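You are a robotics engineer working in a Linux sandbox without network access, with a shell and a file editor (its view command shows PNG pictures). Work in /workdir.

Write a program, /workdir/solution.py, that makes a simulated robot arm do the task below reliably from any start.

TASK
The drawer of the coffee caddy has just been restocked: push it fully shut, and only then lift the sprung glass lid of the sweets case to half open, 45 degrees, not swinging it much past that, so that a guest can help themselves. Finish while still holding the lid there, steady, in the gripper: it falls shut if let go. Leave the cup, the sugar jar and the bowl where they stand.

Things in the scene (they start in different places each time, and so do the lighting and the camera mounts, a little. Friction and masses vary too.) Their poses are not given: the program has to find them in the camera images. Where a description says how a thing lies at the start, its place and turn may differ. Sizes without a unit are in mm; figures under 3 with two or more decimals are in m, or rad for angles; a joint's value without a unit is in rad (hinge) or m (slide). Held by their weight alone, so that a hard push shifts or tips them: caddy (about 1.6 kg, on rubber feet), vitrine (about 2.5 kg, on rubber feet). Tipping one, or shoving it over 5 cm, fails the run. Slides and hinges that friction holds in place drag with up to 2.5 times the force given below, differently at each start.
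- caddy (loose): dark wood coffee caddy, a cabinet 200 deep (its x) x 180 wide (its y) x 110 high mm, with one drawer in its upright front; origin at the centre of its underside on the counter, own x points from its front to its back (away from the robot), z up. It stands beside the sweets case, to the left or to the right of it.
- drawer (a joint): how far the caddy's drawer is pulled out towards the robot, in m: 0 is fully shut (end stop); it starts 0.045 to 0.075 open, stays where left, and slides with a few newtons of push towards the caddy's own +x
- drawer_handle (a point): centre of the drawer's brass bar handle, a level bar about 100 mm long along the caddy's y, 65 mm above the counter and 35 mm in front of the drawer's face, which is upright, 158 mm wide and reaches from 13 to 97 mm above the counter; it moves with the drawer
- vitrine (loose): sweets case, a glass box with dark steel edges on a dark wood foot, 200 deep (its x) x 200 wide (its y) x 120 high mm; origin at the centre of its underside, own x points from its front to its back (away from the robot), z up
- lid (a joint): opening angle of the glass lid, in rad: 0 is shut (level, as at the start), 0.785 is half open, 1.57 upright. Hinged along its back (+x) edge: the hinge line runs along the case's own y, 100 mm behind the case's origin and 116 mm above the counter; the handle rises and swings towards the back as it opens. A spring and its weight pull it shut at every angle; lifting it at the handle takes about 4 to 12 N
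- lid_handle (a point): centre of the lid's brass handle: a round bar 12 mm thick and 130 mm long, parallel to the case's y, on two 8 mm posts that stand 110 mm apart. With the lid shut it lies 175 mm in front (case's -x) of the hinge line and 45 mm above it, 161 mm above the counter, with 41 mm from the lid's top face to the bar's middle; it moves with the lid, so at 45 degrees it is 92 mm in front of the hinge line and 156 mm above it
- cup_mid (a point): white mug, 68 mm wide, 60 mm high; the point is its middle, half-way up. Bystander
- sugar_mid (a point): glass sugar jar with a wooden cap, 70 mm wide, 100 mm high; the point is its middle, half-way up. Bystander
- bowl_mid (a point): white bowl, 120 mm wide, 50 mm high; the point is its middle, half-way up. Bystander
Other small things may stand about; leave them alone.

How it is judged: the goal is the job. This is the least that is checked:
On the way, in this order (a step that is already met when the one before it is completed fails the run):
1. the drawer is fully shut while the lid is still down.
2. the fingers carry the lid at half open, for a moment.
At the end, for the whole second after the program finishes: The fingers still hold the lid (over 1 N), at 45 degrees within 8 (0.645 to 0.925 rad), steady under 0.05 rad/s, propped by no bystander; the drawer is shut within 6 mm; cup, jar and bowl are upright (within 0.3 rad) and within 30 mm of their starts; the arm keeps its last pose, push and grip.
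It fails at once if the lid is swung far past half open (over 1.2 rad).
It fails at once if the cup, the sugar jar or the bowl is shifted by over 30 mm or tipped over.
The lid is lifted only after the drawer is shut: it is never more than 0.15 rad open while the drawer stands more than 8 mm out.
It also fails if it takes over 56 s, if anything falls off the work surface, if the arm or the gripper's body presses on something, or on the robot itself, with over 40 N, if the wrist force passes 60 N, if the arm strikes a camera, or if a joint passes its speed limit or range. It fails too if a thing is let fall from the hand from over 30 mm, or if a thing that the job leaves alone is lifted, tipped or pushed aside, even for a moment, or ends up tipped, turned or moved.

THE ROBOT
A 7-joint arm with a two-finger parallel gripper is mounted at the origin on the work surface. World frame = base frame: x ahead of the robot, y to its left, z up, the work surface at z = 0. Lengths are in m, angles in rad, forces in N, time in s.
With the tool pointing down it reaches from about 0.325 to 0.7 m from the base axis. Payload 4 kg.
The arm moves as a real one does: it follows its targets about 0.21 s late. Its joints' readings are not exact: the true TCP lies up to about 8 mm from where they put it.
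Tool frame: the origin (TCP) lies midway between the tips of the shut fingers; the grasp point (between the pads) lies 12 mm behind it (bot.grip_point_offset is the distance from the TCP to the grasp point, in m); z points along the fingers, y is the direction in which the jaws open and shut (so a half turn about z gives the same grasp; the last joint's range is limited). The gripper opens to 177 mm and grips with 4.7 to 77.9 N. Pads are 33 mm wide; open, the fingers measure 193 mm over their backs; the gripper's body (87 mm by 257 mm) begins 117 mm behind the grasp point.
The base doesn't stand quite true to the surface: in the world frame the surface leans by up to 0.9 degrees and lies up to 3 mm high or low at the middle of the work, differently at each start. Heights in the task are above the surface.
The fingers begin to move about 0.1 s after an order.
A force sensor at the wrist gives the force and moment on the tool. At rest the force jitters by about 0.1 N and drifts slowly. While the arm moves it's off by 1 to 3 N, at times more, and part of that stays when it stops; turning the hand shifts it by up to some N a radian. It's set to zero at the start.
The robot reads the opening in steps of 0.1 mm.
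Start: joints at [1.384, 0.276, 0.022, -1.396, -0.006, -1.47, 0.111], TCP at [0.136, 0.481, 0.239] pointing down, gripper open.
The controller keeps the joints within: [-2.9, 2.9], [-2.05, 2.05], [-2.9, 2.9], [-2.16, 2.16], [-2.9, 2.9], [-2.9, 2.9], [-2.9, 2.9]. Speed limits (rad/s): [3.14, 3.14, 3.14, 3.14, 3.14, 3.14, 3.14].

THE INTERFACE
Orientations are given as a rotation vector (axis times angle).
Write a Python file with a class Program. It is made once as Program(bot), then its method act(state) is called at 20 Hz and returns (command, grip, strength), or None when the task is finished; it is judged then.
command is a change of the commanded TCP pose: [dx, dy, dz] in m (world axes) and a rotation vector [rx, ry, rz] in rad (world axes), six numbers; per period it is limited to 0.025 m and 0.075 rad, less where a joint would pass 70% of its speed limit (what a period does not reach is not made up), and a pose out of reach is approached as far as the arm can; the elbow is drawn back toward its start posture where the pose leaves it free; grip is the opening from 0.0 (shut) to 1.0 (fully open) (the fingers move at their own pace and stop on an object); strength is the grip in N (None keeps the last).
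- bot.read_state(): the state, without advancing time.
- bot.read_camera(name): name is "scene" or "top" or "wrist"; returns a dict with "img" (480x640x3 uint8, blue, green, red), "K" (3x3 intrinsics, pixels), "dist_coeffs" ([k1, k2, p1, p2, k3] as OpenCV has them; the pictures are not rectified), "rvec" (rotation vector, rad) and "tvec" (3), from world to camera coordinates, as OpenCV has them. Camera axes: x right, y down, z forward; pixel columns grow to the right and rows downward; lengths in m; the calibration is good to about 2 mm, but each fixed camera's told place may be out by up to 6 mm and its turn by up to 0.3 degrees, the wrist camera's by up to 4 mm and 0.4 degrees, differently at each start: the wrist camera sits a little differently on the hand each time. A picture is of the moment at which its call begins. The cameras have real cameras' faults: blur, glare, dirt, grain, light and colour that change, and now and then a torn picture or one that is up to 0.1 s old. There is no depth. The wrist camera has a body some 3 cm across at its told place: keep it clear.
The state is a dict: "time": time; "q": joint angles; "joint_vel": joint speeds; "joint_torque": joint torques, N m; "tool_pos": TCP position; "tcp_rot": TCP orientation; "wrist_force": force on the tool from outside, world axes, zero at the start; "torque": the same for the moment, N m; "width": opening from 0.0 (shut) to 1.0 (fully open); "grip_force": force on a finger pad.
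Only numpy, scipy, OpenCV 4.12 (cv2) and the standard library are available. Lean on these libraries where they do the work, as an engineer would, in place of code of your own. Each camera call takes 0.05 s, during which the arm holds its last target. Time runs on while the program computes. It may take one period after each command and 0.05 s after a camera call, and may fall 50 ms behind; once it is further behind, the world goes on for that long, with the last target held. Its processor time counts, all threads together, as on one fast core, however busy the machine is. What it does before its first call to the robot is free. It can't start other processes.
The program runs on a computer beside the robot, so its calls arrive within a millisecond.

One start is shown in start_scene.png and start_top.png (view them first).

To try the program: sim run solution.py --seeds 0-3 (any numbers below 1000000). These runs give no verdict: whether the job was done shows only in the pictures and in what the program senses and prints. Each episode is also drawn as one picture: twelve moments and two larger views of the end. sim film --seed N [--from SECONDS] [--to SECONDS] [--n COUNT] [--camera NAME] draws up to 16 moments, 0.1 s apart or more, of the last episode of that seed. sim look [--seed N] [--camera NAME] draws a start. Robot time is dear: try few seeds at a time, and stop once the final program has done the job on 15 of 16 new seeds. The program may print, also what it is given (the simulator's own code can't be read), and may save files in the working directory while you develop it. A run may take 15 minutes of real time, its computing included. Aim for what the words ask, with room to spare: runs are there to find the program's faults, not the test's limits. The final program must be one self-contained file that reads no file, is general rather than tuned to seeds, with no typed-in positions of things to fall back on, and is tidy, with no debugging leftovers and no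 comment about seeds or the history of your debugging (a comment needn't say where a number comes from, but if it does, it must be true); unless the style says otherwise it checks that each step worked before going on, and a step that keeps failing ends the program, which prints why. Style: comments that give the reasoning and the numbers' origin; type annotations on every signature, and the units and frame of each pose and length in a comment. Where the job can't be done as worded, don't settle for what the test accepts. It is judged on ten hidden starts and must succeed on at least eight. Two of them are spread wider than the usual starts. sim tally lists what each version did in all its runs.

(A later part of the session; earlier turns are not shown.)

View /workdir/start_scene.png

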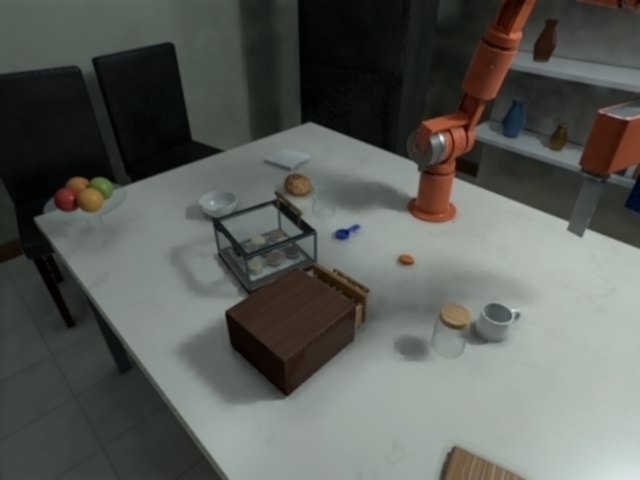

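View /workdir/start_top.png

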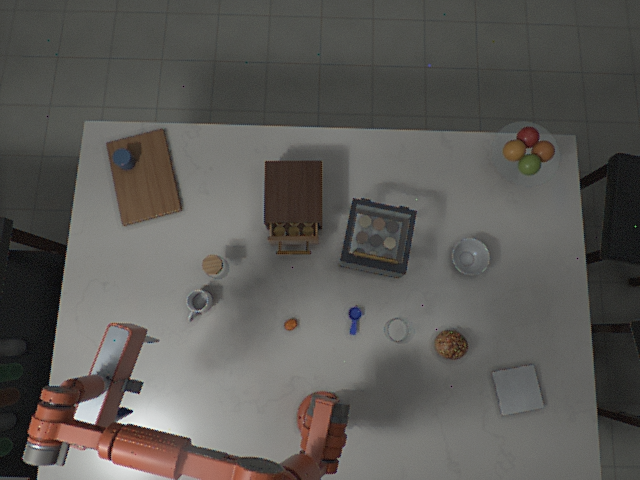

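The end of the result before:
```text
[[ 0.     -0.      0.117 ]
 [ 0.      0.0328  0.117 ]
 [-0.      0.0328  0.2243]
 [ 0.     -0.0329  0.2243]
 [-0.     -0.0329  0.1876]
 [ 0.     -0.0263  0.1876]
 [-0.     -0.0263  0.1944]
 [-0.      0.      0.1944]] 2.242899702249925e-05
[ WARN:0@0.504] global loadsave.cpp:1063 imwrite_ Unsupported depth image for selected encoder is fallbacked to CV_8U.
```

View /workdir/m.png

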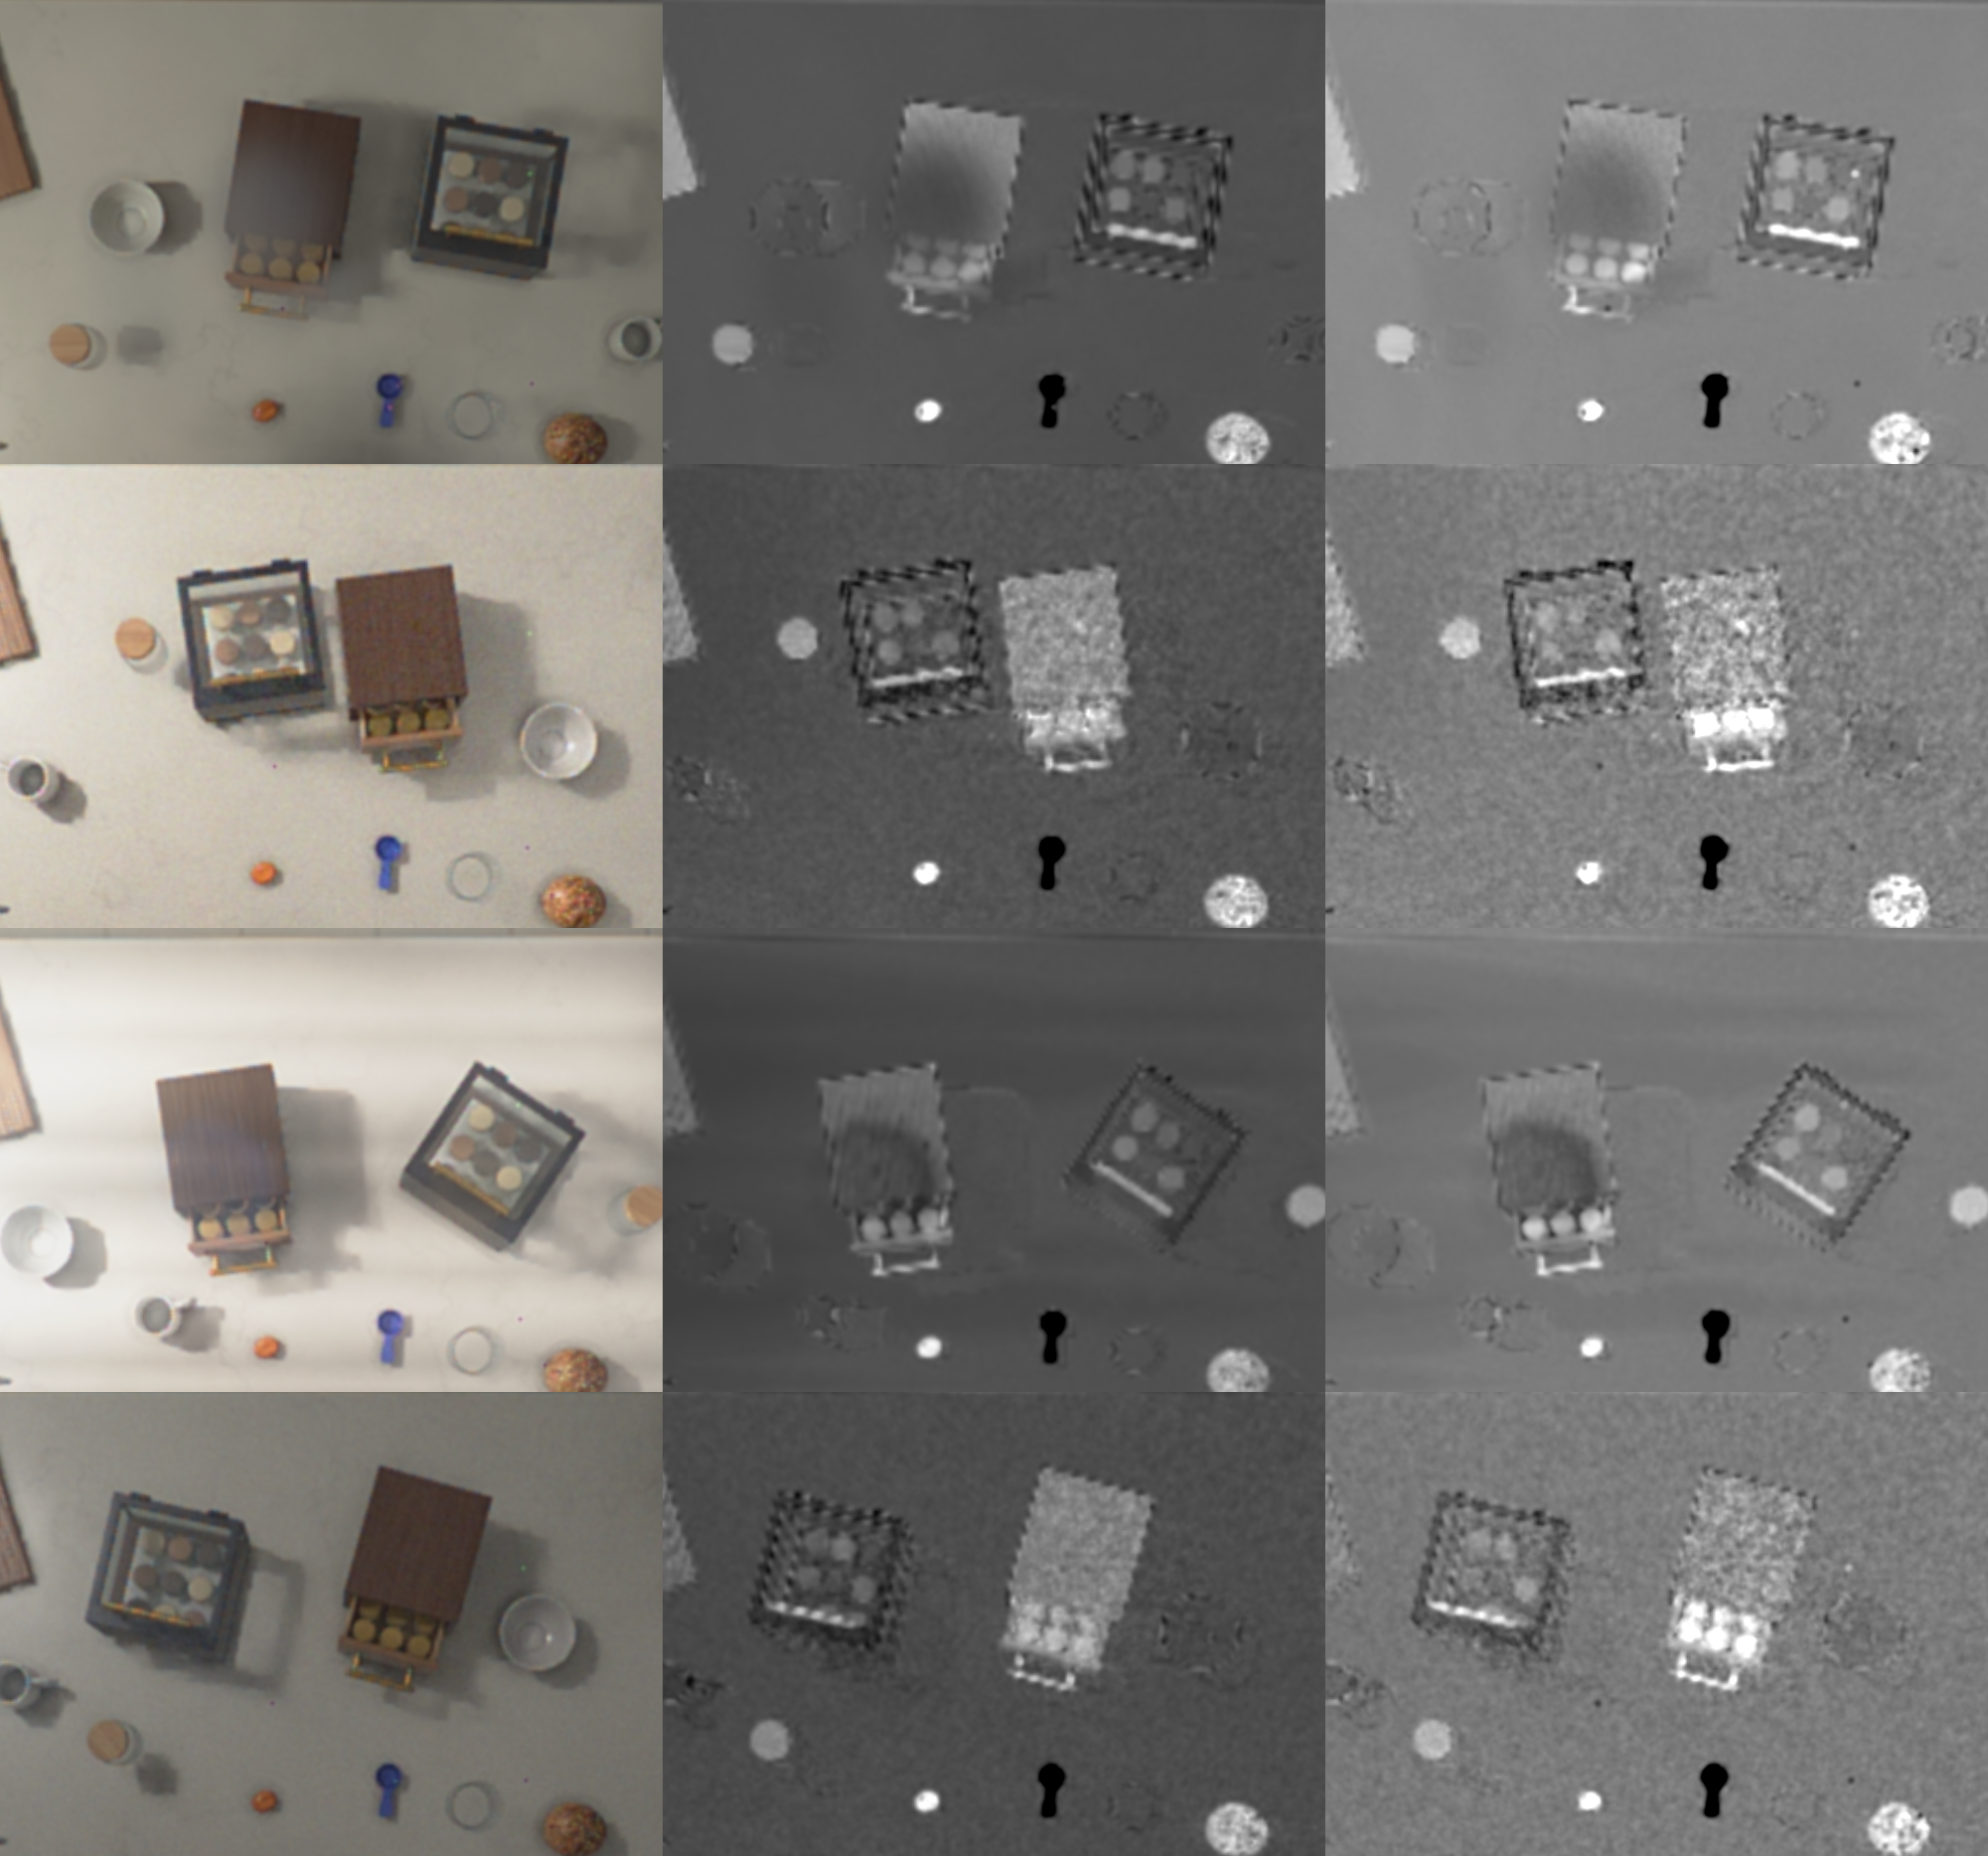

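```bash
cd /workdir; cat > vis.py <<'E'
from dataclasses import dataclass
import numpy as np, cv2
from scipy.optimize import least_squares
from scipy.ndimage import map_coordinates
from scipy.spatial.transform import Rotation as Rot
DARK,WARM=0,1
class View:
    def __init__(s,shots):
        c=shots[-1]
        s.K=np.array(c['K'],float); s.dist=np.array(c['dist_coeffs'],float)
        s.tvec=np.array(c['tvec'],float)
        s.R=Rot.from_rotvec(c['rvec']).as_matrix()
        s.eye=-s.R.T@s.tvec
        s.img=np.median([x['img'] for x in shots],axis=0).astype('f4')
        im=cv2.GaussianBlur(s.img,(0,0),.8)+8
        s.cues=[-np.log(im.mean(2)),np.log(im[...,2]/im[...,0])]
    def project(s,P):
        c=P@s.R.T+s.tvec
        x,y=c[...,0]/c[...,2],c[...,1]/c[...,2]
        k1,k2,p1,p2,k3=s.dist; r=x*x+y*y; g=1+r*(k1+r*(k2+r*k3))
        return np.stack([s.K[0,0]*(x*g+2*p1*x*y+p2*(r+2*x*x))+s.K[0,2],s.K[1,1]*(y*g+p1*(r+2*y*y)+2*p2*x*y)+s.K[1,2]],-1)
    def sample(s,cue,P):
        uv=s.project(P)
        return map_coordinates(s.cues[cue],[uv[...,1],uv[...,0]],order=1,mode='nearest')
def place(pose,P):
    return Rot.from_euler('z',pose[3]).apply(P.reshape(-1,3)).reshape(P.shape)+pose[:3]
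def edge(cue,axis,at,half,z,out,n=8):
    r=np.zeros((n,7)); r[:,axis]=at; r[:,1-axis]=np.linspace(-half,half,n); r[:,2]=z; r[:,3+axis]=out; r[:,6]=cue
    return r
def outline(cue,hx,hy,z,front=True):
    e=[edge(cue,0,hx,hy-.012,z,1),edge(cue,1,hy,hx-.012,z,1),edge(cue,1,-hy,hx-.012,z,-1)]
    return np.vstack(e+([edge(cue,0,-hx,hy-.012,z,-1)] if front else []))
CADDY_TOP=np.vstack([outline(DARK,.1,.09,.11)])
CADDY=np.vstack([CADDY_TOP,outline(DARK,.1,.09,0,False),outline(WARM,.1,.09,.11,False),
   edge(WARM,1,.075,.012,.085,1,4)-[.128,0,0,0,0,0,0],edge(WARM,1,-.075,.012,.085,-1,4)-[.128,0,0,0,0,0,0]])
CASE=np.vstack([outline(DARK,.1,.1,.12),edge(DARK,0,.086,.07,.12,-1),edge(DARK,1,.086,.06,.12,-1),edge(DARK,1,-.086,.06,.12,1),
   edge(WARM,0,-.069,.058,.161,1),edge(WARM,0,-.081,.058,.161,-1)])
def search(v,model,centre,half,step,yaws,gap=.006):
    pad=int(.2/step); n=np.round(np.array(half)/step).astype(int)
    X,Y=np.meshgrid(*[centre[i]+step*np.arange(-n[i]-pad,n[i]+pad+1) for i in(0,1)],indexing='ij')
    maps={k:v.sample(int(k[1]),np.stack([X,Y,0*X+k[0]],-1))/.3 for k in {(r[2],r[6]) for r in model}}
    h,w=2*n+1; S=np.zeros((len(yaws),h,w),'f4')
    for s,yaw in zip(S,yaws):
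        A,B=[np.round(place(np.array([0,0,0,yaw]),model[:,:3]+g*model[:,3:6])/step).astype(int)+pad for g in(-gap,gap)]
        for a,b,r in zip(A,B,model):
            m=maps[r[2],r[6]]
            s+=np.clip(m[a[0]:a[0]+h,a[1]:a[1]+w]-m[b[0]:b[0]+h,b[1]:b[1]+w],-1,1)
    S/=len(model); out=[]
    X,Y=X[pad:-pad,pad:-pad],Y[pad:-pad,pad:-pad]
    for _ in range(3):
        k,i,j=np.unravel_index(S.argmax(),S.shape)
        out.append((S[k,i,j],np.array([X[i,j],Y[i,j],0,yaws[k]])))
        S[(np.abs(yaws-yaws[k])<.4)[:,None,None]&(np.hypot(X-X[i,j],Y-Y[i,j])<.06)]=-1
    return out
def draw(v,model,pose,im,sc=1,col=(0,255,0)):
    for p in v.project(place(pose,model[:,:3])): cv2.circle(im,tuple(np.round((p+.5)*sc-.5).astype(int).tolist()),1,col,-1)
if __name__=='__main__':
    import pickle,time
    np.set_printoptions(precision=3,suppress=True)
    ims=[]
    for i in range(16):
        d=pickle.load(open(f'data/s{i}.pkl','rb'));t=time.process_time();v=View(d['top']);im=cv2.resize(v.img,None,fx=2,fy=2).astype('u1')
        o=f'{i}'
        for m in(CADDY,CASE):
            r=search(v,m,(.55,0),(.3,.55),.004,np.radians(np.arange(-75,76,3)))
            p=r[0][1];o+=f' | {p} r={np.hypot(*p[:2]):.3f} rel={p[3]-np.arctan2(p[1],p[0]):.2f} {np.array([x[0] for x in r])}';draw(v,m,p,im,2)
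        print(o,round(time.process_time()-t,2));ims.append(im[260:620,380:920])
    cv2.imwrite('m.png',np.vstack([np.hstack(ims[r*4:r*4+4]) for r in range(4)]))
E
python3 vis.py
```

View /workdir/m.png

```text
0 | [ 0.638  0.06   0.    -0.157] r=0.641 rel=-0.25 [0.584 0.398 0.388] | [ 0.61  -0.244  0.    -0.157] r=0.657 rel=0.22 [0.993 0.539 0.39 ] 0.3
1 | [ 0.662 -0.06   0.     0.   ] r=0.665 rel=0.09 [0.674 0.5   0.382] | [0.558 0.224 0.    0.262] r=0.601 rel=-0.12 [0.782 0.566 0.3  ] 0.29
2 | [ 0.574  0.128  0.    -0.367] r=0.588 rel=-0.59 [0.519 0.384 0.374] | [ 0.614 -0.148  0.     0.105] r=0.632 rel=0.34 [0.987 0.409 0.387] 0.29
3 | [ 0.686 -0.116  0.    -0.052] r=0.696 rel=0.12 [0.708 0.577 0.54 ] | [ 0.526  0.16   0.    -0.314] r=0.550 rel=-0.61 [0.958 0.669 0.504] 0.3
4 | [0.686 0.112 0.    0.105] r=0.695 rel=-0.06 [0.717 0.404 0.397] | [ 0.654 -0.124  0.    -0.105] r=0.666 rel=0.08 [0.944 0.562 0.42 ] 0.28
5 | [ 0.606 -0.248  0.    -0.367] r=0.655 rel=0.02 [0.695 0.476 0.375] | [0.606 0.128 0.    0.   ] r=0.619 rel=-0.21 [0.946 0.367 0.356] 0.29
6 | [ 0.678  0.096  0.    -0.209] r=0.685 rel=-0.35 [0.585 0.435 0.395] | [ 0.646 -0.196  0.     0.157] r=0.675 rel=0.45 [0.996 0.568 0.443] 0.3
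7 | [ 0.674 -0.104  0.    -0.314] r=0.682 rel=-0.16 [0.763 0.446 0.425] | [0.562 0.288 0.    0.105] r=0.631 rel=-0.37 [0.944 0.478 0.4  ] 0.3
8 | [0.618 0.204 0.    0.157] r=0.651 rel=-0.16 [0.652 0.555 0.419] | [ 0.634 -0.264  0.    -0.314] r=0.687 rel=0.08 [0.997 0.659 0.538] 0.28
9 | [ 0.638 -0.108  0.     0.105] r=0.647 rel=0.27 [0.676 0.391 0.387] | [0.642 0.12  0.    0.157] r=0.653 rel=-0.03 [0.967 0.607 0.435] 0.29
10 | [ 0.698  0.104  0.    -0.052] r=0.706 rel=-0.20 [0.709 0.477 0.442] | [ 0.574 -0.24   0.     0.314] r=0.622 rel=0.71 [0.969 0.743 0.534] 0.31
11 | [0.582 0.164 0.    0.157] r=0.605 rel=-0.12 [0.508 0.499 0.377] | [ 0.562 -0.244  0.    -0.576] r=0.613 rel=-0.17 [0.906 0.631 0.335] 0.3
12 | [ 0.69  -0.156  0.    -0.052] r=0.707 rel=0.17 [0.611 0.408 0.407] | [ 0.598  0.108  0.    -0.052] r=0.608 rel=-0.23 [0.854 0.355 0.345] 0.3
13 | [ 0.666 -0.128  0.    -0.262] r=0.678 rel=-0.07 [0.65  0.417 0.372] | [ 0.626  0.248  0.    -0.209] r=0.673 rel=-0.59 [0.757 0.456 0.324] 0.29
14 | [ 0.694 -0.084  0.     0.628] r=0.699 rel=0.75 [0.55  0.349 0.318] | [0.654 0.172 0.    0.105] r=0.676 rel=-0.15 [0.84  0.423 0.379] 0.29
15 | [ 0.582  0.108  0.    -0.314] r=0.592 rel=-0.50 [0.661 0.538 0.396] | [ 0.598 -0.132  0.    -0.367] r=0.612 rel=-0.15 [0.971 0.678 0.397] 0.3
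```

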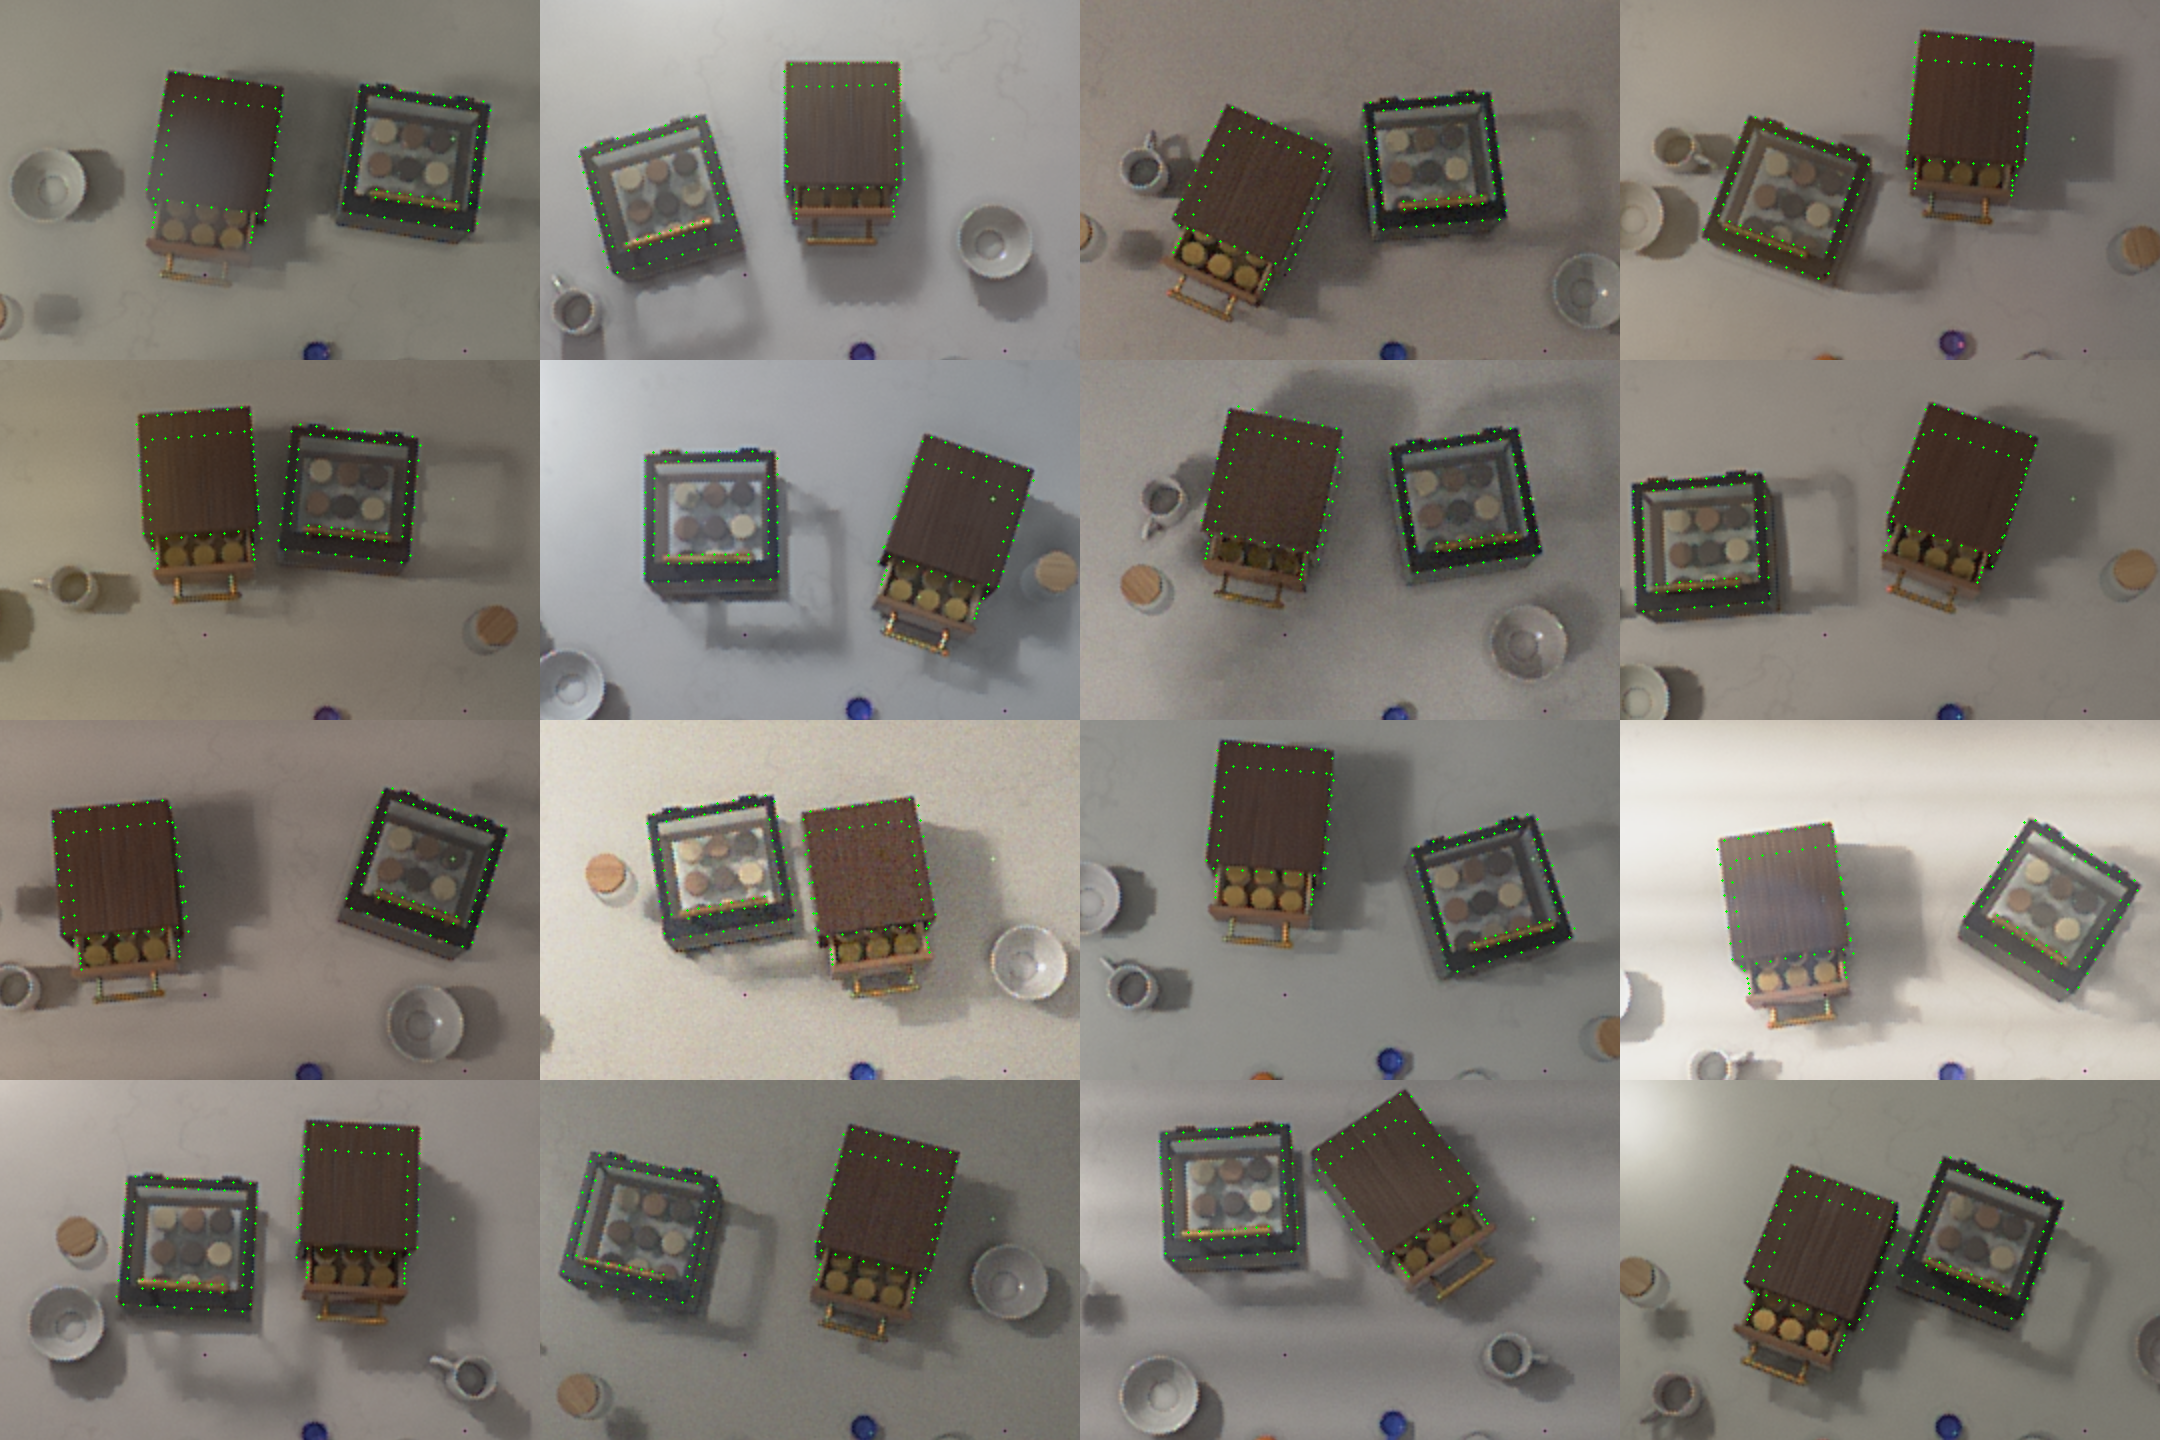

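```bash
cd /workdir; cat > solution.py <<'E'
"""Push the caddy's drawer shut, then lift the sweets case's lid to 45 degrees and hold it.

The top camera finds both boxes roughly by their edges. The wrist camera then measures each
from close by, which also cancels most of the arm's own error, as it rides on the same joints.
Touch does the rest: it finds the drawer's end stop and centres the jaws on the lid's bar.

Units are m, rad, N and s. The world frame is the robot's base frame. A box's own frame has its
origin at the centre of its underside, x from its front to its back and z up. A box's "pose" is
[x, y, z, yaw] of that frame in the world frame.
"""
from collections.abc import Generator
from typing import Any, NamedTuple

import cv2
import numpy as np
from scipy.ndimage import map_coordinates
from scipy.optimize import least_squares
from scipy.spatial.transform import Rotation

Array = np.ndarray
Steps = Generator[Array, None, Any]  # yields one TCP command per control period

PERIOD = 0.05  # s, 20 Hz
LAG = 0.21  # s, by which the arm follows its targets
FULL_OPENING = 0.177  # m between the pads at grip = 1
FINGER = 0.008  # m, a finger's thickness: (193 mm over the backs - 177 mm) / 2
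ATTEMPTS = 3  # tries at a step before giving up
UP = np.array([0.0, 0.0, 1.0])  # world frame

# Caddy frame, m.
DRAWER_BAR_X = -0.135  # the bar's middle with the drawer shut: 35 mm before the front
DRAWER_BAR_Z = 0.065
DRAWER_BAR_RADIUS = 0.005  # measured in wrist pictures
SHUT_WITHIN = 0.003  # half of the 6 mm that the task allows

# Case frame, m.
HINGE = np.array([0.100, 0.0, 0.116])
LID_BAR = np.array([-0.075, 0.0, 0.161])  # the bar's middle with the lid shut
LID_BAR_WIDTH = 0.012
HALF_OPEN = np.pi / 4  # rad

# The hand's lean, rad: positive points the fingers towards the box's back. Leaning forward
# brings the wrist 0.1 m nearer the base, for the far, high poses; leaning back keeps the
# elbow off its limit at the near, low drawer.
REACH_LEAN = 0.25
PUSH_LEAN = -0.15
# Where the wrist camera looks from, box frame, m. Above the box no side wall shows, so the
# outline is the top face's alone; the fingertips are then 0.11 m above the highest handle.
EYE = np.array([-0.06, 0.0, 0.49])


class StepFailed(Exception):
    """A step cannot be completed; the message says why."""


# ---------------------------------------------------------------------------------------------
# Vision
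# ---------------------------------------------------------------------------------------------

# Two cues, both logarithms, so that a difference in either does not depend on the exposure:
# darkness, and warmth (red over blue), which marks wood and brass and ignores shadows.
DARK, WARM = 0, 1
CLEAR_STEP = 0.3  # a step in a cue (35 %) that counts as a full edge


def place(pose: Array, points: Array) -> Array:
    """Points (..., 3) from a box's frame to the world frame, m."""
    return points @ Rotation.from_euler("z", pose[3]).as_matrix().T + pose[:3]


def axis_x(pose: Array) -> Array:
    """A box's front-to-back unit vector, world frame."""
    return np.array([np.cos(pose[3]), np.sin(pose[3]), 0.0])


class View:
    """One camera's picture of a still scene, with its calibration."""

    def __init__(self, shots: list[dict[str, Any]]) -> None:
        last = shots[-1]
        self.K = np.asarray(last["K"], float)
        self.distortion = np.asarray(last["dist_coeffs"], float)
        self.rvec = np.asarray(last["rvec"], float)
        self.tvec = np.asarray(last["tvec"], float)
        # The median drops a torn or stale picture; the offset tames the grain in the blacks.
        image = np.median([shot["img"] for shot in shots], axis=0).astype(np.float32)
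        image = cv2.GaussianBlur(image, (0, 0), 0.8) + 8.0
        self.cues = (-np.log(image.mean(axis=2)), np.log(image[..., 2] / image[..., 0]))

    def project(self, points: Array) -> Array:
        """World points (..., 3), m, to pixels (..., 2)."""
        pixels, _ = cv2.projectPoints(points.reshape(-1, 3), self.rvec, self.tvec, self.K,
                                      self.distortion)
        return pixels.reshape(*points.shape[:-1], 2)

    def sample(self, cue: int, points: Array) -> Array:
        """A cue's value where the world points (..., 3), m, appear."""
        pixels = self.project(points)
        return map_coordinates(self.cues[cue], [pixels[..., 1], pixels[..., 0]], order=1,
                               mode="nearest")


class Edges(NamedTuple):
    """Points on a box's visible edges; across each, its cue falls in the outward direction."""
    points: Array  # (n, 3), box frame, m
    outward: Array  # (n, 3), unit vectors, box frame
    cues: Array  # (n,), DARK or WARM


def edge(cue: int, middle: tuple[float, float, float], outward: tuple[int, int], half: float,
         count: int = 10) -> Edges:
    """A level edge reaching `half` (m) to each side of `middle` (box frame, m)."""
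    normal = np.array([*outward, 0.0])
    points = middle + np.outer(np.linspace(-half, half, count), np.cross(UP, normal))
    return Edges(points, np.tile(normal, (count, 1)), np.full(count, cue))


def join(*parts: Edges) -> Edges:
    """Several sets of edges as one."""
    return Edges(*(np.concatenate(field) for field in zip(*parts)))


def back_and_sides(cue: int, half_width: float, z: float) -> Edges:
    """Three sides of a 200 mm deep box's outline at height z (m), short of the corners."""
    return join(edge(cue, (0.1, 0, z), (1, 0), half_width - 0.012),
                edge(cue, (0, half_width, z), (0, 1), 0.088),
                edge(cue, (0, -half_width, z), (0, -1), 0.088))


CADDY_TOP = join(back_and_sides(DARK, 0.09, 0.11), edge(DARK, (-0.1, 0, 0.11), (-1, 0), 0.078))
# From afar a side wall may show, so the foot's outline is added; so are the open drawer's
# flanks, which tell the front from the sides.
CADDY_FROM_AFAR = join(CADDY_TOP, back_and_sides(DARK, 0.09, 0.0),
                       back_and_sides(WARM, 0.09, 0.11),
                       edge(WARM, (-0.128, 0.075, 0.085), (0, 1), 0.012, 5),
                       edge(WARM, (-0.128, -0.075, 0.085), (0, -1), 0.012, 5))
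# The lid's steel frame, outside and inside (its rails measure 14 mm in wrist pictures), and
# both flanks of its bar.
CASE_TOP = join(back_and_sides(DARK, 0.1, 0.12), edge(DARK, (-0.1, 0, 0.12), (-1, 0), 0.088),
                edge(DARK, (0.086, 0, 0.12), (-1, 0), 0.07),
                edge(DARK, (0, 0.086, 0.12), (0, -1), 0.06),
                edge(DARK, (0, -0.086, 0.12), (0, 1), 0.06),
                edge(WARM, (-0.069, 0, 0.161), (1, 0), 0.058),
                edge(WARM, (-0.081, 0, 0.161), (-1, 0), 0.058))


def search(view: View, model: Edges, centre: Array, half: tuple[float, float], yaws: Array,
           avoid: Array | None = None) -> tuple[Array, float]:
    """The pose on a grid that best explains the picture, and its score (1 = all edges clear).

    The grid reaches `half` (m) about `centre` (world x, y, m); it leaves out poses that would
    overlap the box at pose `avoid`.
    """
    step, gap, margin = 0.004, 0.006, 0.2  # m: the grid, an edge's probes, a model's radius
    pad = round(margin / step)
    cells = np.round(np.array(half) / step).astype(int)
    x, y = np.meshgrid(*(c + step * np.arange(-n - pad, n + pad + 1)
                         for c, n in zip(centre, cells)), indexing="ij")
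    # With each cue mapped on to a level plane, moving the model is a shift of an array.
    layers = list(zip(model.cues, model.points[:, 2]))
    maps = {(cue, z): view.sample(cue, np.dstack([x, y, np.full_like(x, z)])) / CLEAR_STEP
            for cue, z in set(layers)}
    rows, columns = 2 * cells + 1
    scores = np.zeros((len(yaws), rows, columns), np.float32)
    for score, yaw in zip(scores, yaws):
        inner, outer = (np.round(place(np.array([0, 0, 0, yaw]), model.points + g * model.outward)
                                 / step).astype(int) + pad for g in (-gap, gap))
        for (i, j, _), (k, m, _), layer in zip(inner, outer, layers):
            plane = maps[layer]
            score += np.clip(plane[i:i + rows, j:j + columns] - plane[k:k + rows, m:m + columns],
                             -1, 1)
    x, y = x[pad:-pad, pad:-pad], y[pad:-pad, pad:-pad]
    if avoid is not None:  # the boxes' middles are at least 90 + 100 mm apart
        scores[:, np.hypot(x - avoid[0], y - avoid[1]) < 0.17] = -np.inf
    k, i, j = np.unravel_index(scores.argmax(), scores.shape)
    return np.array([x[i, j], y[i, j], 0.0, yaws[k]]), float(scores[k, i, j]) / len(layers)


def refine(view: View, model: Edges, pose: Array) -> tuple[Array, float]:
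    """Fit a pose to the edges near it; also gives the share of edge points that then agree."""
    index = np.arange(len(model.cues))
    for reach in (0.008, 0.005, 0.003):  # m to each side of an edge
        offsets = np.arange(-reach - 0.001, reach + 0.00101, 0.00025)
        lines = place(pose, model.points[:, None] + offsets[:, None] * model.outward[:, None])
        values = np.where(model.cues[:, None] == DARK, view.sample(DARK, lines),
                          view.sample(WARM, lines))
        falls = values[:, :-8] - values[:, 8:]  # over 2 mm, about the blur's width
        seen = falls.max(axis=1) > CLEAR_STEP / 4
        found = view.project(lines[index, falls.argmax(axis=1) + 4])
        across = view.project(lines[:, -1]) - view.project(lines[:, 0])
        across /= np.linalg.norm(across, axis=1, keepdims=True)

        def misfit(trial: Array) -> Array:
            """Pixels across each edge, and a weak pull of the height to the counter's."""
            miss = ((view.project(place(trial, model.points)) - found) * across).sum(axis=1)
            return np.append(miss[seen], trial[2] / 0.01)

        pose = least_squares(misfit, pose, loss="cauchy", x_scale=[1, 1, 1, 10]).x
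    return pose, float(np.sum(np.abs(misfit(pose)[:-1]) < 1.5)) / len(index)


def drawer_opening(view: View, caddy: Array) -> float | None:
    """How far the drawer is out, m, from its bar; None if the bar cannot be made out."""
    xs = DRAWER_BAR_X - np.arange(-0.025, 0.11, 0.0005)  # caddy frame, m
    x, y = np.meshgrid(xs, np.linspace(-0.03, 0.03, 13), indexing="ij")  # between the posts
    points = place(caddy, np.dstack([x, y, np.full_like(x, DRAWER_BAR_Z)]))
    warmth = np.median(view.sample(WARM, points), axis=1)
    # The bar is the outermost warm stripe with bare counter 10 mm to either side of it.
    ridge = warmth[20:-20] - np.maximum(warmth[:-40], warmth[40:])
    if ridge.max() < CLEAR_STEP / 3:
        return None
    openings = DRAWER_BAR_X - xs[20:-20]
    strong = ridge > ridge.max() / 2
    stripe = strong & (openings > openings[strong].max() - 2.4 * DRAWER_BAR_RADIUS)
    return float(openings[stripe].mean())


# ---------------------------------------------------------------------------------------------
# Motion
# ---------------------------------------------------------------------------------------------

def hand_rotation(angles: Array) -> Rotation:
    """The tool's orientation in the world for [heading, lean, spin], rad.

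    The hand points down, spun about its own axis, and leans in the vertical plane of the
    heading. Interpolating these angles never turns the last joint the wrong way round.
    """
    heading, lean, spin = angles
    return Rotation.from_euler("ZYZ", [heading, -lean, spin]) * Rotation.from_euler("x", np.pi)


def hand_angles(box: Array, lean: float) -> Array:
    """[heading, lean, spin], rad, that set the jaws across a box's handle.

    The gripper's long body then lies along the box, away from the neighbouring one. Of the two
    spins that do so, the one nearer the start's serves unless the box is turned so far that the
    last joint (about a quarter turn plus that skew) would come near its limit of 2.9 rad.
    """
    x, y, _ = place(box, np.array([-0.2, 0.0, 0.0]))
    skew = box[3] - np.arctan2(y, x)
    return np.array([box[3], lean, np.pi / 2 if skew < 0.8 else -np.pi / 2])


def ease(duration: float) -> Array:
    """A move's progress, 0 to 1, at each period; its top speed is 1.5 times its mean."""
    t = np.linspace(0, 1, max(round(duration / PERIOD), 4) + 1)[1:]
    return t * t * (3 - 2 * t)


def lid_bar(angle: float) -> Array:
    """The middle of the lid's bar at an opening angle (rad), case frame, m."""
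    return HINGE + Rotation.from_euler("y", angle).apply(LID_BAR - HINGE)


class Program:
    """Runs the job as a generator that yields one command each period."""

    def __init__(self, bot: Any) -> None:
        self.bot = bot
        self.state = bot.read_state()
        self.grip = 1.0
        self.strength = 10.0  # N
        self.target = self.position  # commanded TCP position, world frame, m
        self.rotation = Rotation.from_rotvec(self.state["tcp_rot"])  # commanded, world frame
        x, y, _ = self.rotation.apply([1, 0, 0])
        self.angles = np.array([0.0, 0.0, np.arctan2(y, x)])  # commanded, see hand_rotation
        self.zero = np.zeros(3)  # the force sensor's present offset, world frame, N
        shot = bot.read_camera("wrist")
        eye = -Rotation.from_rotvec(shot["rvec"]).inv().apply(shot["tvec"])
        self.mount = self.rotation.inv().apply(eye - self.target)  # wrist camera, tool frame, m
        self.steps = self.job()

    def act(self, state: dict[str, Any]) -> tuple[Array, float, float] | None:
        self.state = state
        try:
            command = next(self.steps)
        except StopIteration:
            return None
        except StepFailed as why:
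            print(f"Giving up at {state['time']:.1f} s: {why}")
            return None
        return command, self.grip, self.strength

    @property
    def position(self) -> Array:
        """The TCP as the joints read it, world frame, m."""
        return np.array(self.state["tool_pos"])

    @property
    def force(self) -> Array:
        """The force on the tool since the last tare, world frame, N."""
        return np.asarray(self.state["wrist_force"]) - self.zero

    @property
    def opening(self) -> float:
        """The gap between the pads, m."""
        return self.state["width"] * FULL_OPENING

    def photograph(self, camera: str) -> View:
        """Three pictures, the fewest whose median outvotes a faulty one."""
        return View([self.bot.read_camera(camera) for _ in range(3)])

    def step_to(self, target: Array) -> Array:
        """The command that takes the TCP's target to a world position (m) and to self.angles."""
        rotation = hand_rotation(self.angles)
        command = np.r_[target - self.target, (rotation * self.rotation.inv()).as_rotvec()]
        self.target, self.rotation = target, rotation
        return command

    def wait(self, duration: float) -> Steps:
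        """Hold still for a duration (s); returns the mean force meanwhile, world frame, N."""
        forces = []
        for _ in range(round(duration / PERIOD)):
            yield np.zeros(6)
            forces.append(self.force)
        return np.mean(forces, axis=0)

    def tare(self) -> Steps:
        """Zero the force, whose offset changes with every move and turn of the hand."""
        self.zero = self.zero + (yield from self.wait(0.2))

    def move(self, goal: Array, angles: Array | None = None, speed: float = 0.3,
             guard: float = np.inf) -> Steps:
        """Move the TCP straight to `goal` (world frame, m) at a top `speed` (m/s) and settle.

        Returns False, having stopped short, if the force passes `guard` (N).
        """
        start, first = self.target, self.angles
        turn = np.zeros(3) if angles is None else angles - first
        # 1.2 rad/s is below the 1.5 rad/s at which commands are clipped.
        duration = 1.5 * max(np.linalg.norm(goal - start) / speed,
                             (abs(turn[0] + turn[2]) + abs(turn[1])) / 1.2)
        for share in ease(duration):
            if np.linalg.norm(self.force) > guard:
                yield self.step_to(self.position)
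                return False
            self.angles = first + share * turn
            yield self.step_to(start + share * (goal - start))
        yield from self.wait(2 * LAG)
        # Start the next move from where the arm is, so that tracking errors do not add up.
        self.target, self.rotation = self.position, Rotation.from_rotvec(self.state["tcp_rot"])
        return bool(np.linalg.norm(self.force) <= guard)

    # -- looking ------------------------------------------------------------------------------

    def survey(self) -> Steps:
        """Rough poses of the caddy and the case, from the top camera."""
        # All the counter before the robot that it can work on, with the fronts towards it.
        centre, half = np.array([0.6, 0.0]), (0.25, 0.55)  # world frame, m
        yaws = np.radians(np.arange(-75, 76, 3))
        for _ in range(ATTEMPTS):
            view = self.photograph("top")
            case, case_score = search(view, CASE_TOP, centre, half, yaws)
            caddy, caddy_score = search(view, CADDY_FROM_AFAR, centre, half, yaws, avoid=case)
            # In trial pictures the case scored over 0.75 and the caddy over 0.5.
            if case_score > 0.4 and caddy_score > 0.3:
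                return caddy, case
            yield from self.wait(0.5)
        raise StepFailed("the top camera cannot find the caddy and the sweets case")

    def inspect(self, name: str, model: Edges, rough: Array) -> Steps:
        """Measure a box from above; returns its pose and the wrist camera's view of it."""
        angles = hand_angles(rough, REACH_LEAN)
        self.grip = 1.0  # the open fingers hide least
        for attempt in range(ATTEMPTS):
            eye = place(rough, EYE - [0.015 * attempt, 0, 0])  # a new spot shifts any glare
            yield from self.move(eye - hand_rotation(angles).apply(self.mount), angles)
            for _ in range(40):
                if self.state["width"] > 0.9:
                    break
                yield from self.wait(PERIOD)
            view = self.photograph("wrist")
            pose, _ = search(view, model, rough[:2], (0.04, 0.04),
                             rough[3] + np.radians(np.arange(-12, 13, 2)))
            pose, agreement = refine(view, model, pose)
            # The counter's lean and the arm's and camera's errors explain up to 25 mm of height.
            if agreement > 0.55 and abs(pose[2]) < 0.025:
                return pose, view
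        raise StepFailed(f"the wrist camera cannot make out the {name}")

    # -- the drawer ---------------------------------------------------------------------------

    def shut_drawer(self, caddy: Array) -> Steps:
        """Push the drawer until the wrist camera sees it shut."""
        pushes = 0
        for _ in range(ATTEMPTS + 1):
            caddy, view = yield from self.inspect("caddy", CADDY_TOP, caddy)
            opening = drawer_opening(view, caddy)
            if opening is None:
                continue
            print(f"Drawer seen {opening * 1000:.1f} mm out")
            if opening < SHUT_WITHIN:
                return
            if pushes < ATTEMPTS:
                pushes += 1
                yield from self.push_drawer(caddy, opening)
        raise StepFailed("the drawer cannot be seen to be shut")

    def push_drawer(self, caddy: Array, opening: float) -> Steps:
        """Push the bar with the back of the shut fingers, from `opening` (m) to the end stop."""
        forward = axis_x(caddy)
        # The TCP when the drawer is just shut, world frame, m. The tips reach 20 mm below the
        # bar's middle, well over the error in its height, and so trail it by the hand's lean.
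        below = 0.02
        behind = DRAWER_BAR_RADIUS + FINGER - below * np.tan(PUSH_LEAN)
        shut = place(caddy, np.array([DRAWER_BAR_X - behind, 0.0, DRAWER_BAR_Z - below]))
        start = shut - (opening + 0.018) * forward  # clear by three times the camera's error
        self.grip, self.strength = 0.0, 30.0
        yield from self.move(start + 0.15 * UP, hand_angles(caddy, PUSH_LEAN))
        yield from self.tare()
        if (yield from self.move(start, speed=0.15, guard=8.0)):
            yield from self.tare()
            yield from self.slide_to_stop(shut, forward)
            yield from self.move(self.target - 0.015 * forward, speed=0.1)
        yield from self.move(self.target + 0.15 * UP)

    def slide_to_stop(self, shut: Array, forward: Array) -> Steps:
        """Advance along `forward` until the end stop, expected at `shut` (world frame, m)."""
        drag = []  # N, while the drawer is sure to be sliding
        while (left := (shut - self.target) @ forward) > -0.012:
            push = -self.force @ forward
            if left > 0.008:
                drag.append(push)
            elif push > max(np.median(drag[-10:]) if drag else 0.0, 0.0) + 4.0:
                return
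            if push > 25.0:
                return
            # Creep at the end, so that the lag carries the fingers under 2 mm past the stop.
            speed = np.interp(left, [0.012, 0.03], [0.008, 0.04])
            yield self.step_to(self.target + speed * PERIOD * forward)

    # -- the lid ------------------------------------------------------------------------------

    def grasp_lid(self, case: Array) -> Steps:
        """Take the lid's bar between the pads; returns the case's measured pose."""
        for _ in range(ATTEMPTS):
            case, _ = yield from self.inspect("sweets case", CASE_TOP, case)
            angles = hand_angles(case, REACH_LEAN)
            along = hand_rotation(angles).apply(UP)  # the way the fingers point, world frame
            # The bar goes 8 mm deeper than the grasp point, as it may roll 5 mm towards the
            # tips while the lid turns; the lower tip then stays 15 mm above the lid.
            grasp = place(case, LID_BAR) + (self.bot.grip_point_offset + 0.008) * along
            self.grip, self.strength = 0.04 / FULL_OPENING, 10.0  # 14 mm to spare each side
            yield from self.move(grasp - 0.06 * along, angles)
            yield from self.tare()
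            if (yield from self.move(grasp, speed=0.08, guard=8.0)):
                yield from self.tare()
                if (yield from self.close_on_bar(np.cross(np.cross(along, axis_x(case)), along))):
                    return case
            self.grip = 0.04 / FULL_OPENING
            yield from self.wait(0.5)
            yield from self.move(grasp - 0.08 * along)
        raise StepFailed("the fingers cannot get hold of the lid's handle")

    def close_on_bar(self, across: Array) -> Steps:
        """Close the jaws without dragging the case; returns whether they hold the bar.

        `across` is the jaws' direction, world frame. At the weakest grip the first pad to touch
        stalls, and the gap left tells how far the hand is off centre.
        """
        self.grip, self.strength = 0.0, 5.0
        for _ in range(ATTEMPTS):
            previous = np.inf
            while abs(self.opening - previous) > 0.0002:
                previous = self.opening
                side = (yield from self.wait(0.25)) @ across
            excess = self.opening - LID_BAR_WIDTH
            if excess < 0.0015:
                break
            yield from self.move(self.target + np.sign(side) * excess / 2 * across, speed=0.02)
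        self.strength = 30.0  # N a pad: ample friction for the lid's 12 N
        yield from self.wait(0.4)
        return self.holds_bar()

    def holds_bar(self) -> bool:
        """Whether the pads press on something as thick as the lid's bar."""
        return abs(self.opening - LID_BAR_WIDTH) < 0.004 and self.state["grip_force"] > 5.0

    def lift_lid(self, case: Array) -> Steps:
        """Carry the bar along its arc to half open.

        The hand does not turn: the round bar turns between the pads, so the path is the same
        wherever on them it lies, and at the end the lid leans on a pad instead of on friction.
        """
        offset = self.target - place(case, LID_BAR)  # bar to TCP, world frame, m
        for share in ease(4.0):
            yield self.step_to(place(case, lid_bar(share * HALF_OPEN)) + offset)
        yield from self.wait(1.0)
        if not self.holds_bar():
            raise StepFailed("the lid's handle slipped out of the fingers")

    def job(self) -> Steps:
        """The whole task, in the order asked for."""
        caddy, case = yield from self.survey()
        yield from self.shut_drawer(caddy)
        case = yield from self.grasp_lid(case)
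        yield from self.lift_lid(case)
E
cat > devtail.py <<'E'

import pickle, time as _t
_P=Program; _refine=refine
def refine(view,model,pose):
    r=_refine(view,model,pose); print('  fit',np.round(r[0],4),round(r[1],2)); _fits.append((r[0],len(_shots))); return r
_fits=[];_shots=[]
class Program(_P):
    def __init__(s,bot):
        s.log=[]; super().__init__(bot)
    def photograph(s,cam):
        sh=[s.bot.read_camera(cam) for _ in range(3)]; _shots.append((cam,s.state['time'],sh)); return View(sh)
    def act(s,st):
        r=super().act(st)
        g=s.steps;names=[]
        while g is not None and hasattr(g,'gi_code'): names.append(g.gi_code.co_name); g=g.gi_yieldfrom
        s.log.append((st,s.target.copy(),s.force.copy(),names))
        if r is None:
            end={n:[s.bot.read_camera(n) for _ in range(3)] for n in('scene','wrist','top')}
            k=str(_t.time_ns())[-12:-5]; print('  log',k)
            pickle.dump(dict(log=s.log,shots=_shots,fits=_fits,end=end),open(f'data/r{k}.pkl','wb'))
        return r
E
cat > dev.sh <<'E'
cat solution.py devtail.py > dev.py; sim run dev.py --seeds $1 | tee out.txt
python3 - <<'P'
import re,os
for l in open('out.txt'):
    m=re.match(r'seed (\d+):',l)
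    if m: s=m[1]
    m=re.search(r'log (\d+)',l)
    if m: os.rename(f'data/r{m[1]}.pkl',f'data/run{s}.pkl')
P
E
time bash dev.sh 0
```

```text
seed 0: stopped at 4.67 s: the program stopped with an error, or used up its computing time (4.67 s, 0.37 s of it while the program computed)
  peaks (forces smoothed over 0.04 s; joint_speed as a share of its limit): {'wrist_N': 0.7, 'joint_speed': 0.23}
  printed:
    Traceback (most recent call last):
      File "/workdir/dev.py", line 510, in act
        r=super().act(st)
      File "/workdir/dev.py", line 276, in act
        command = next(self.steps)
      File "/workdir/dev.py", line 495, in job
        yield from self.shut_drawer(caddy)
      File "/workdir/dev.py", line 387, in shut_drawer
        caddy, view = yield from self.inspect("caddy", CADDY_TOP, caddy)
                      ^^^^^^^^^^^^^^^^^^^^^^^^^^^^^^^^^^^^^^^^^^^^^^^^^^
      File "/workdir/dev.py", line 375, in inspect
        pose, agreement = refine(view, model, pose)
                          ~~~~~~^^^^^^^^^^^^^^^^^^^
      File "/workdir/dev.py", line 502, in refine
        r=_refine(view,model,pose); print('  fit',np.round(r[0],4),round(r[1],2)); _fits.append((r[0],len(_shots))); return r
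      File "/workdir/dev.py", line 190, in refine
        across = view.project(lines[:, -1]) - view.project(lines[:, 0])
                 ~~~~~~~~~~~~^^^^^^^^^^^^^^
      File "/workdir/dev.py", line 92, in project
        pixels, _ = cv2.projectPoints(points.reshape(-1, 3), self.rvec, self.tvec, self.K,
                    ~~~~~~~~~~~~~~~~~^^^^^^^^^^^^^^^^^^^^^^^^^^^^^^^^^^^^^^^^^^^^^^^^^^^^^
    cv2.error: OpenCV(4.12.0) /io/opencv/modules/calib3d/src/calibration_base.cpp:1490: error: (-215:Assertion failed) npoints >= 0 && (depth == CV_32F || depth == CV_64F) in function 'projectPoints'
seed 0 drawn, picture: /workdir/pics/film_18_0.png
1 run

real	0m8.393s
user	0m0.046s
sys	0m0.014s
```

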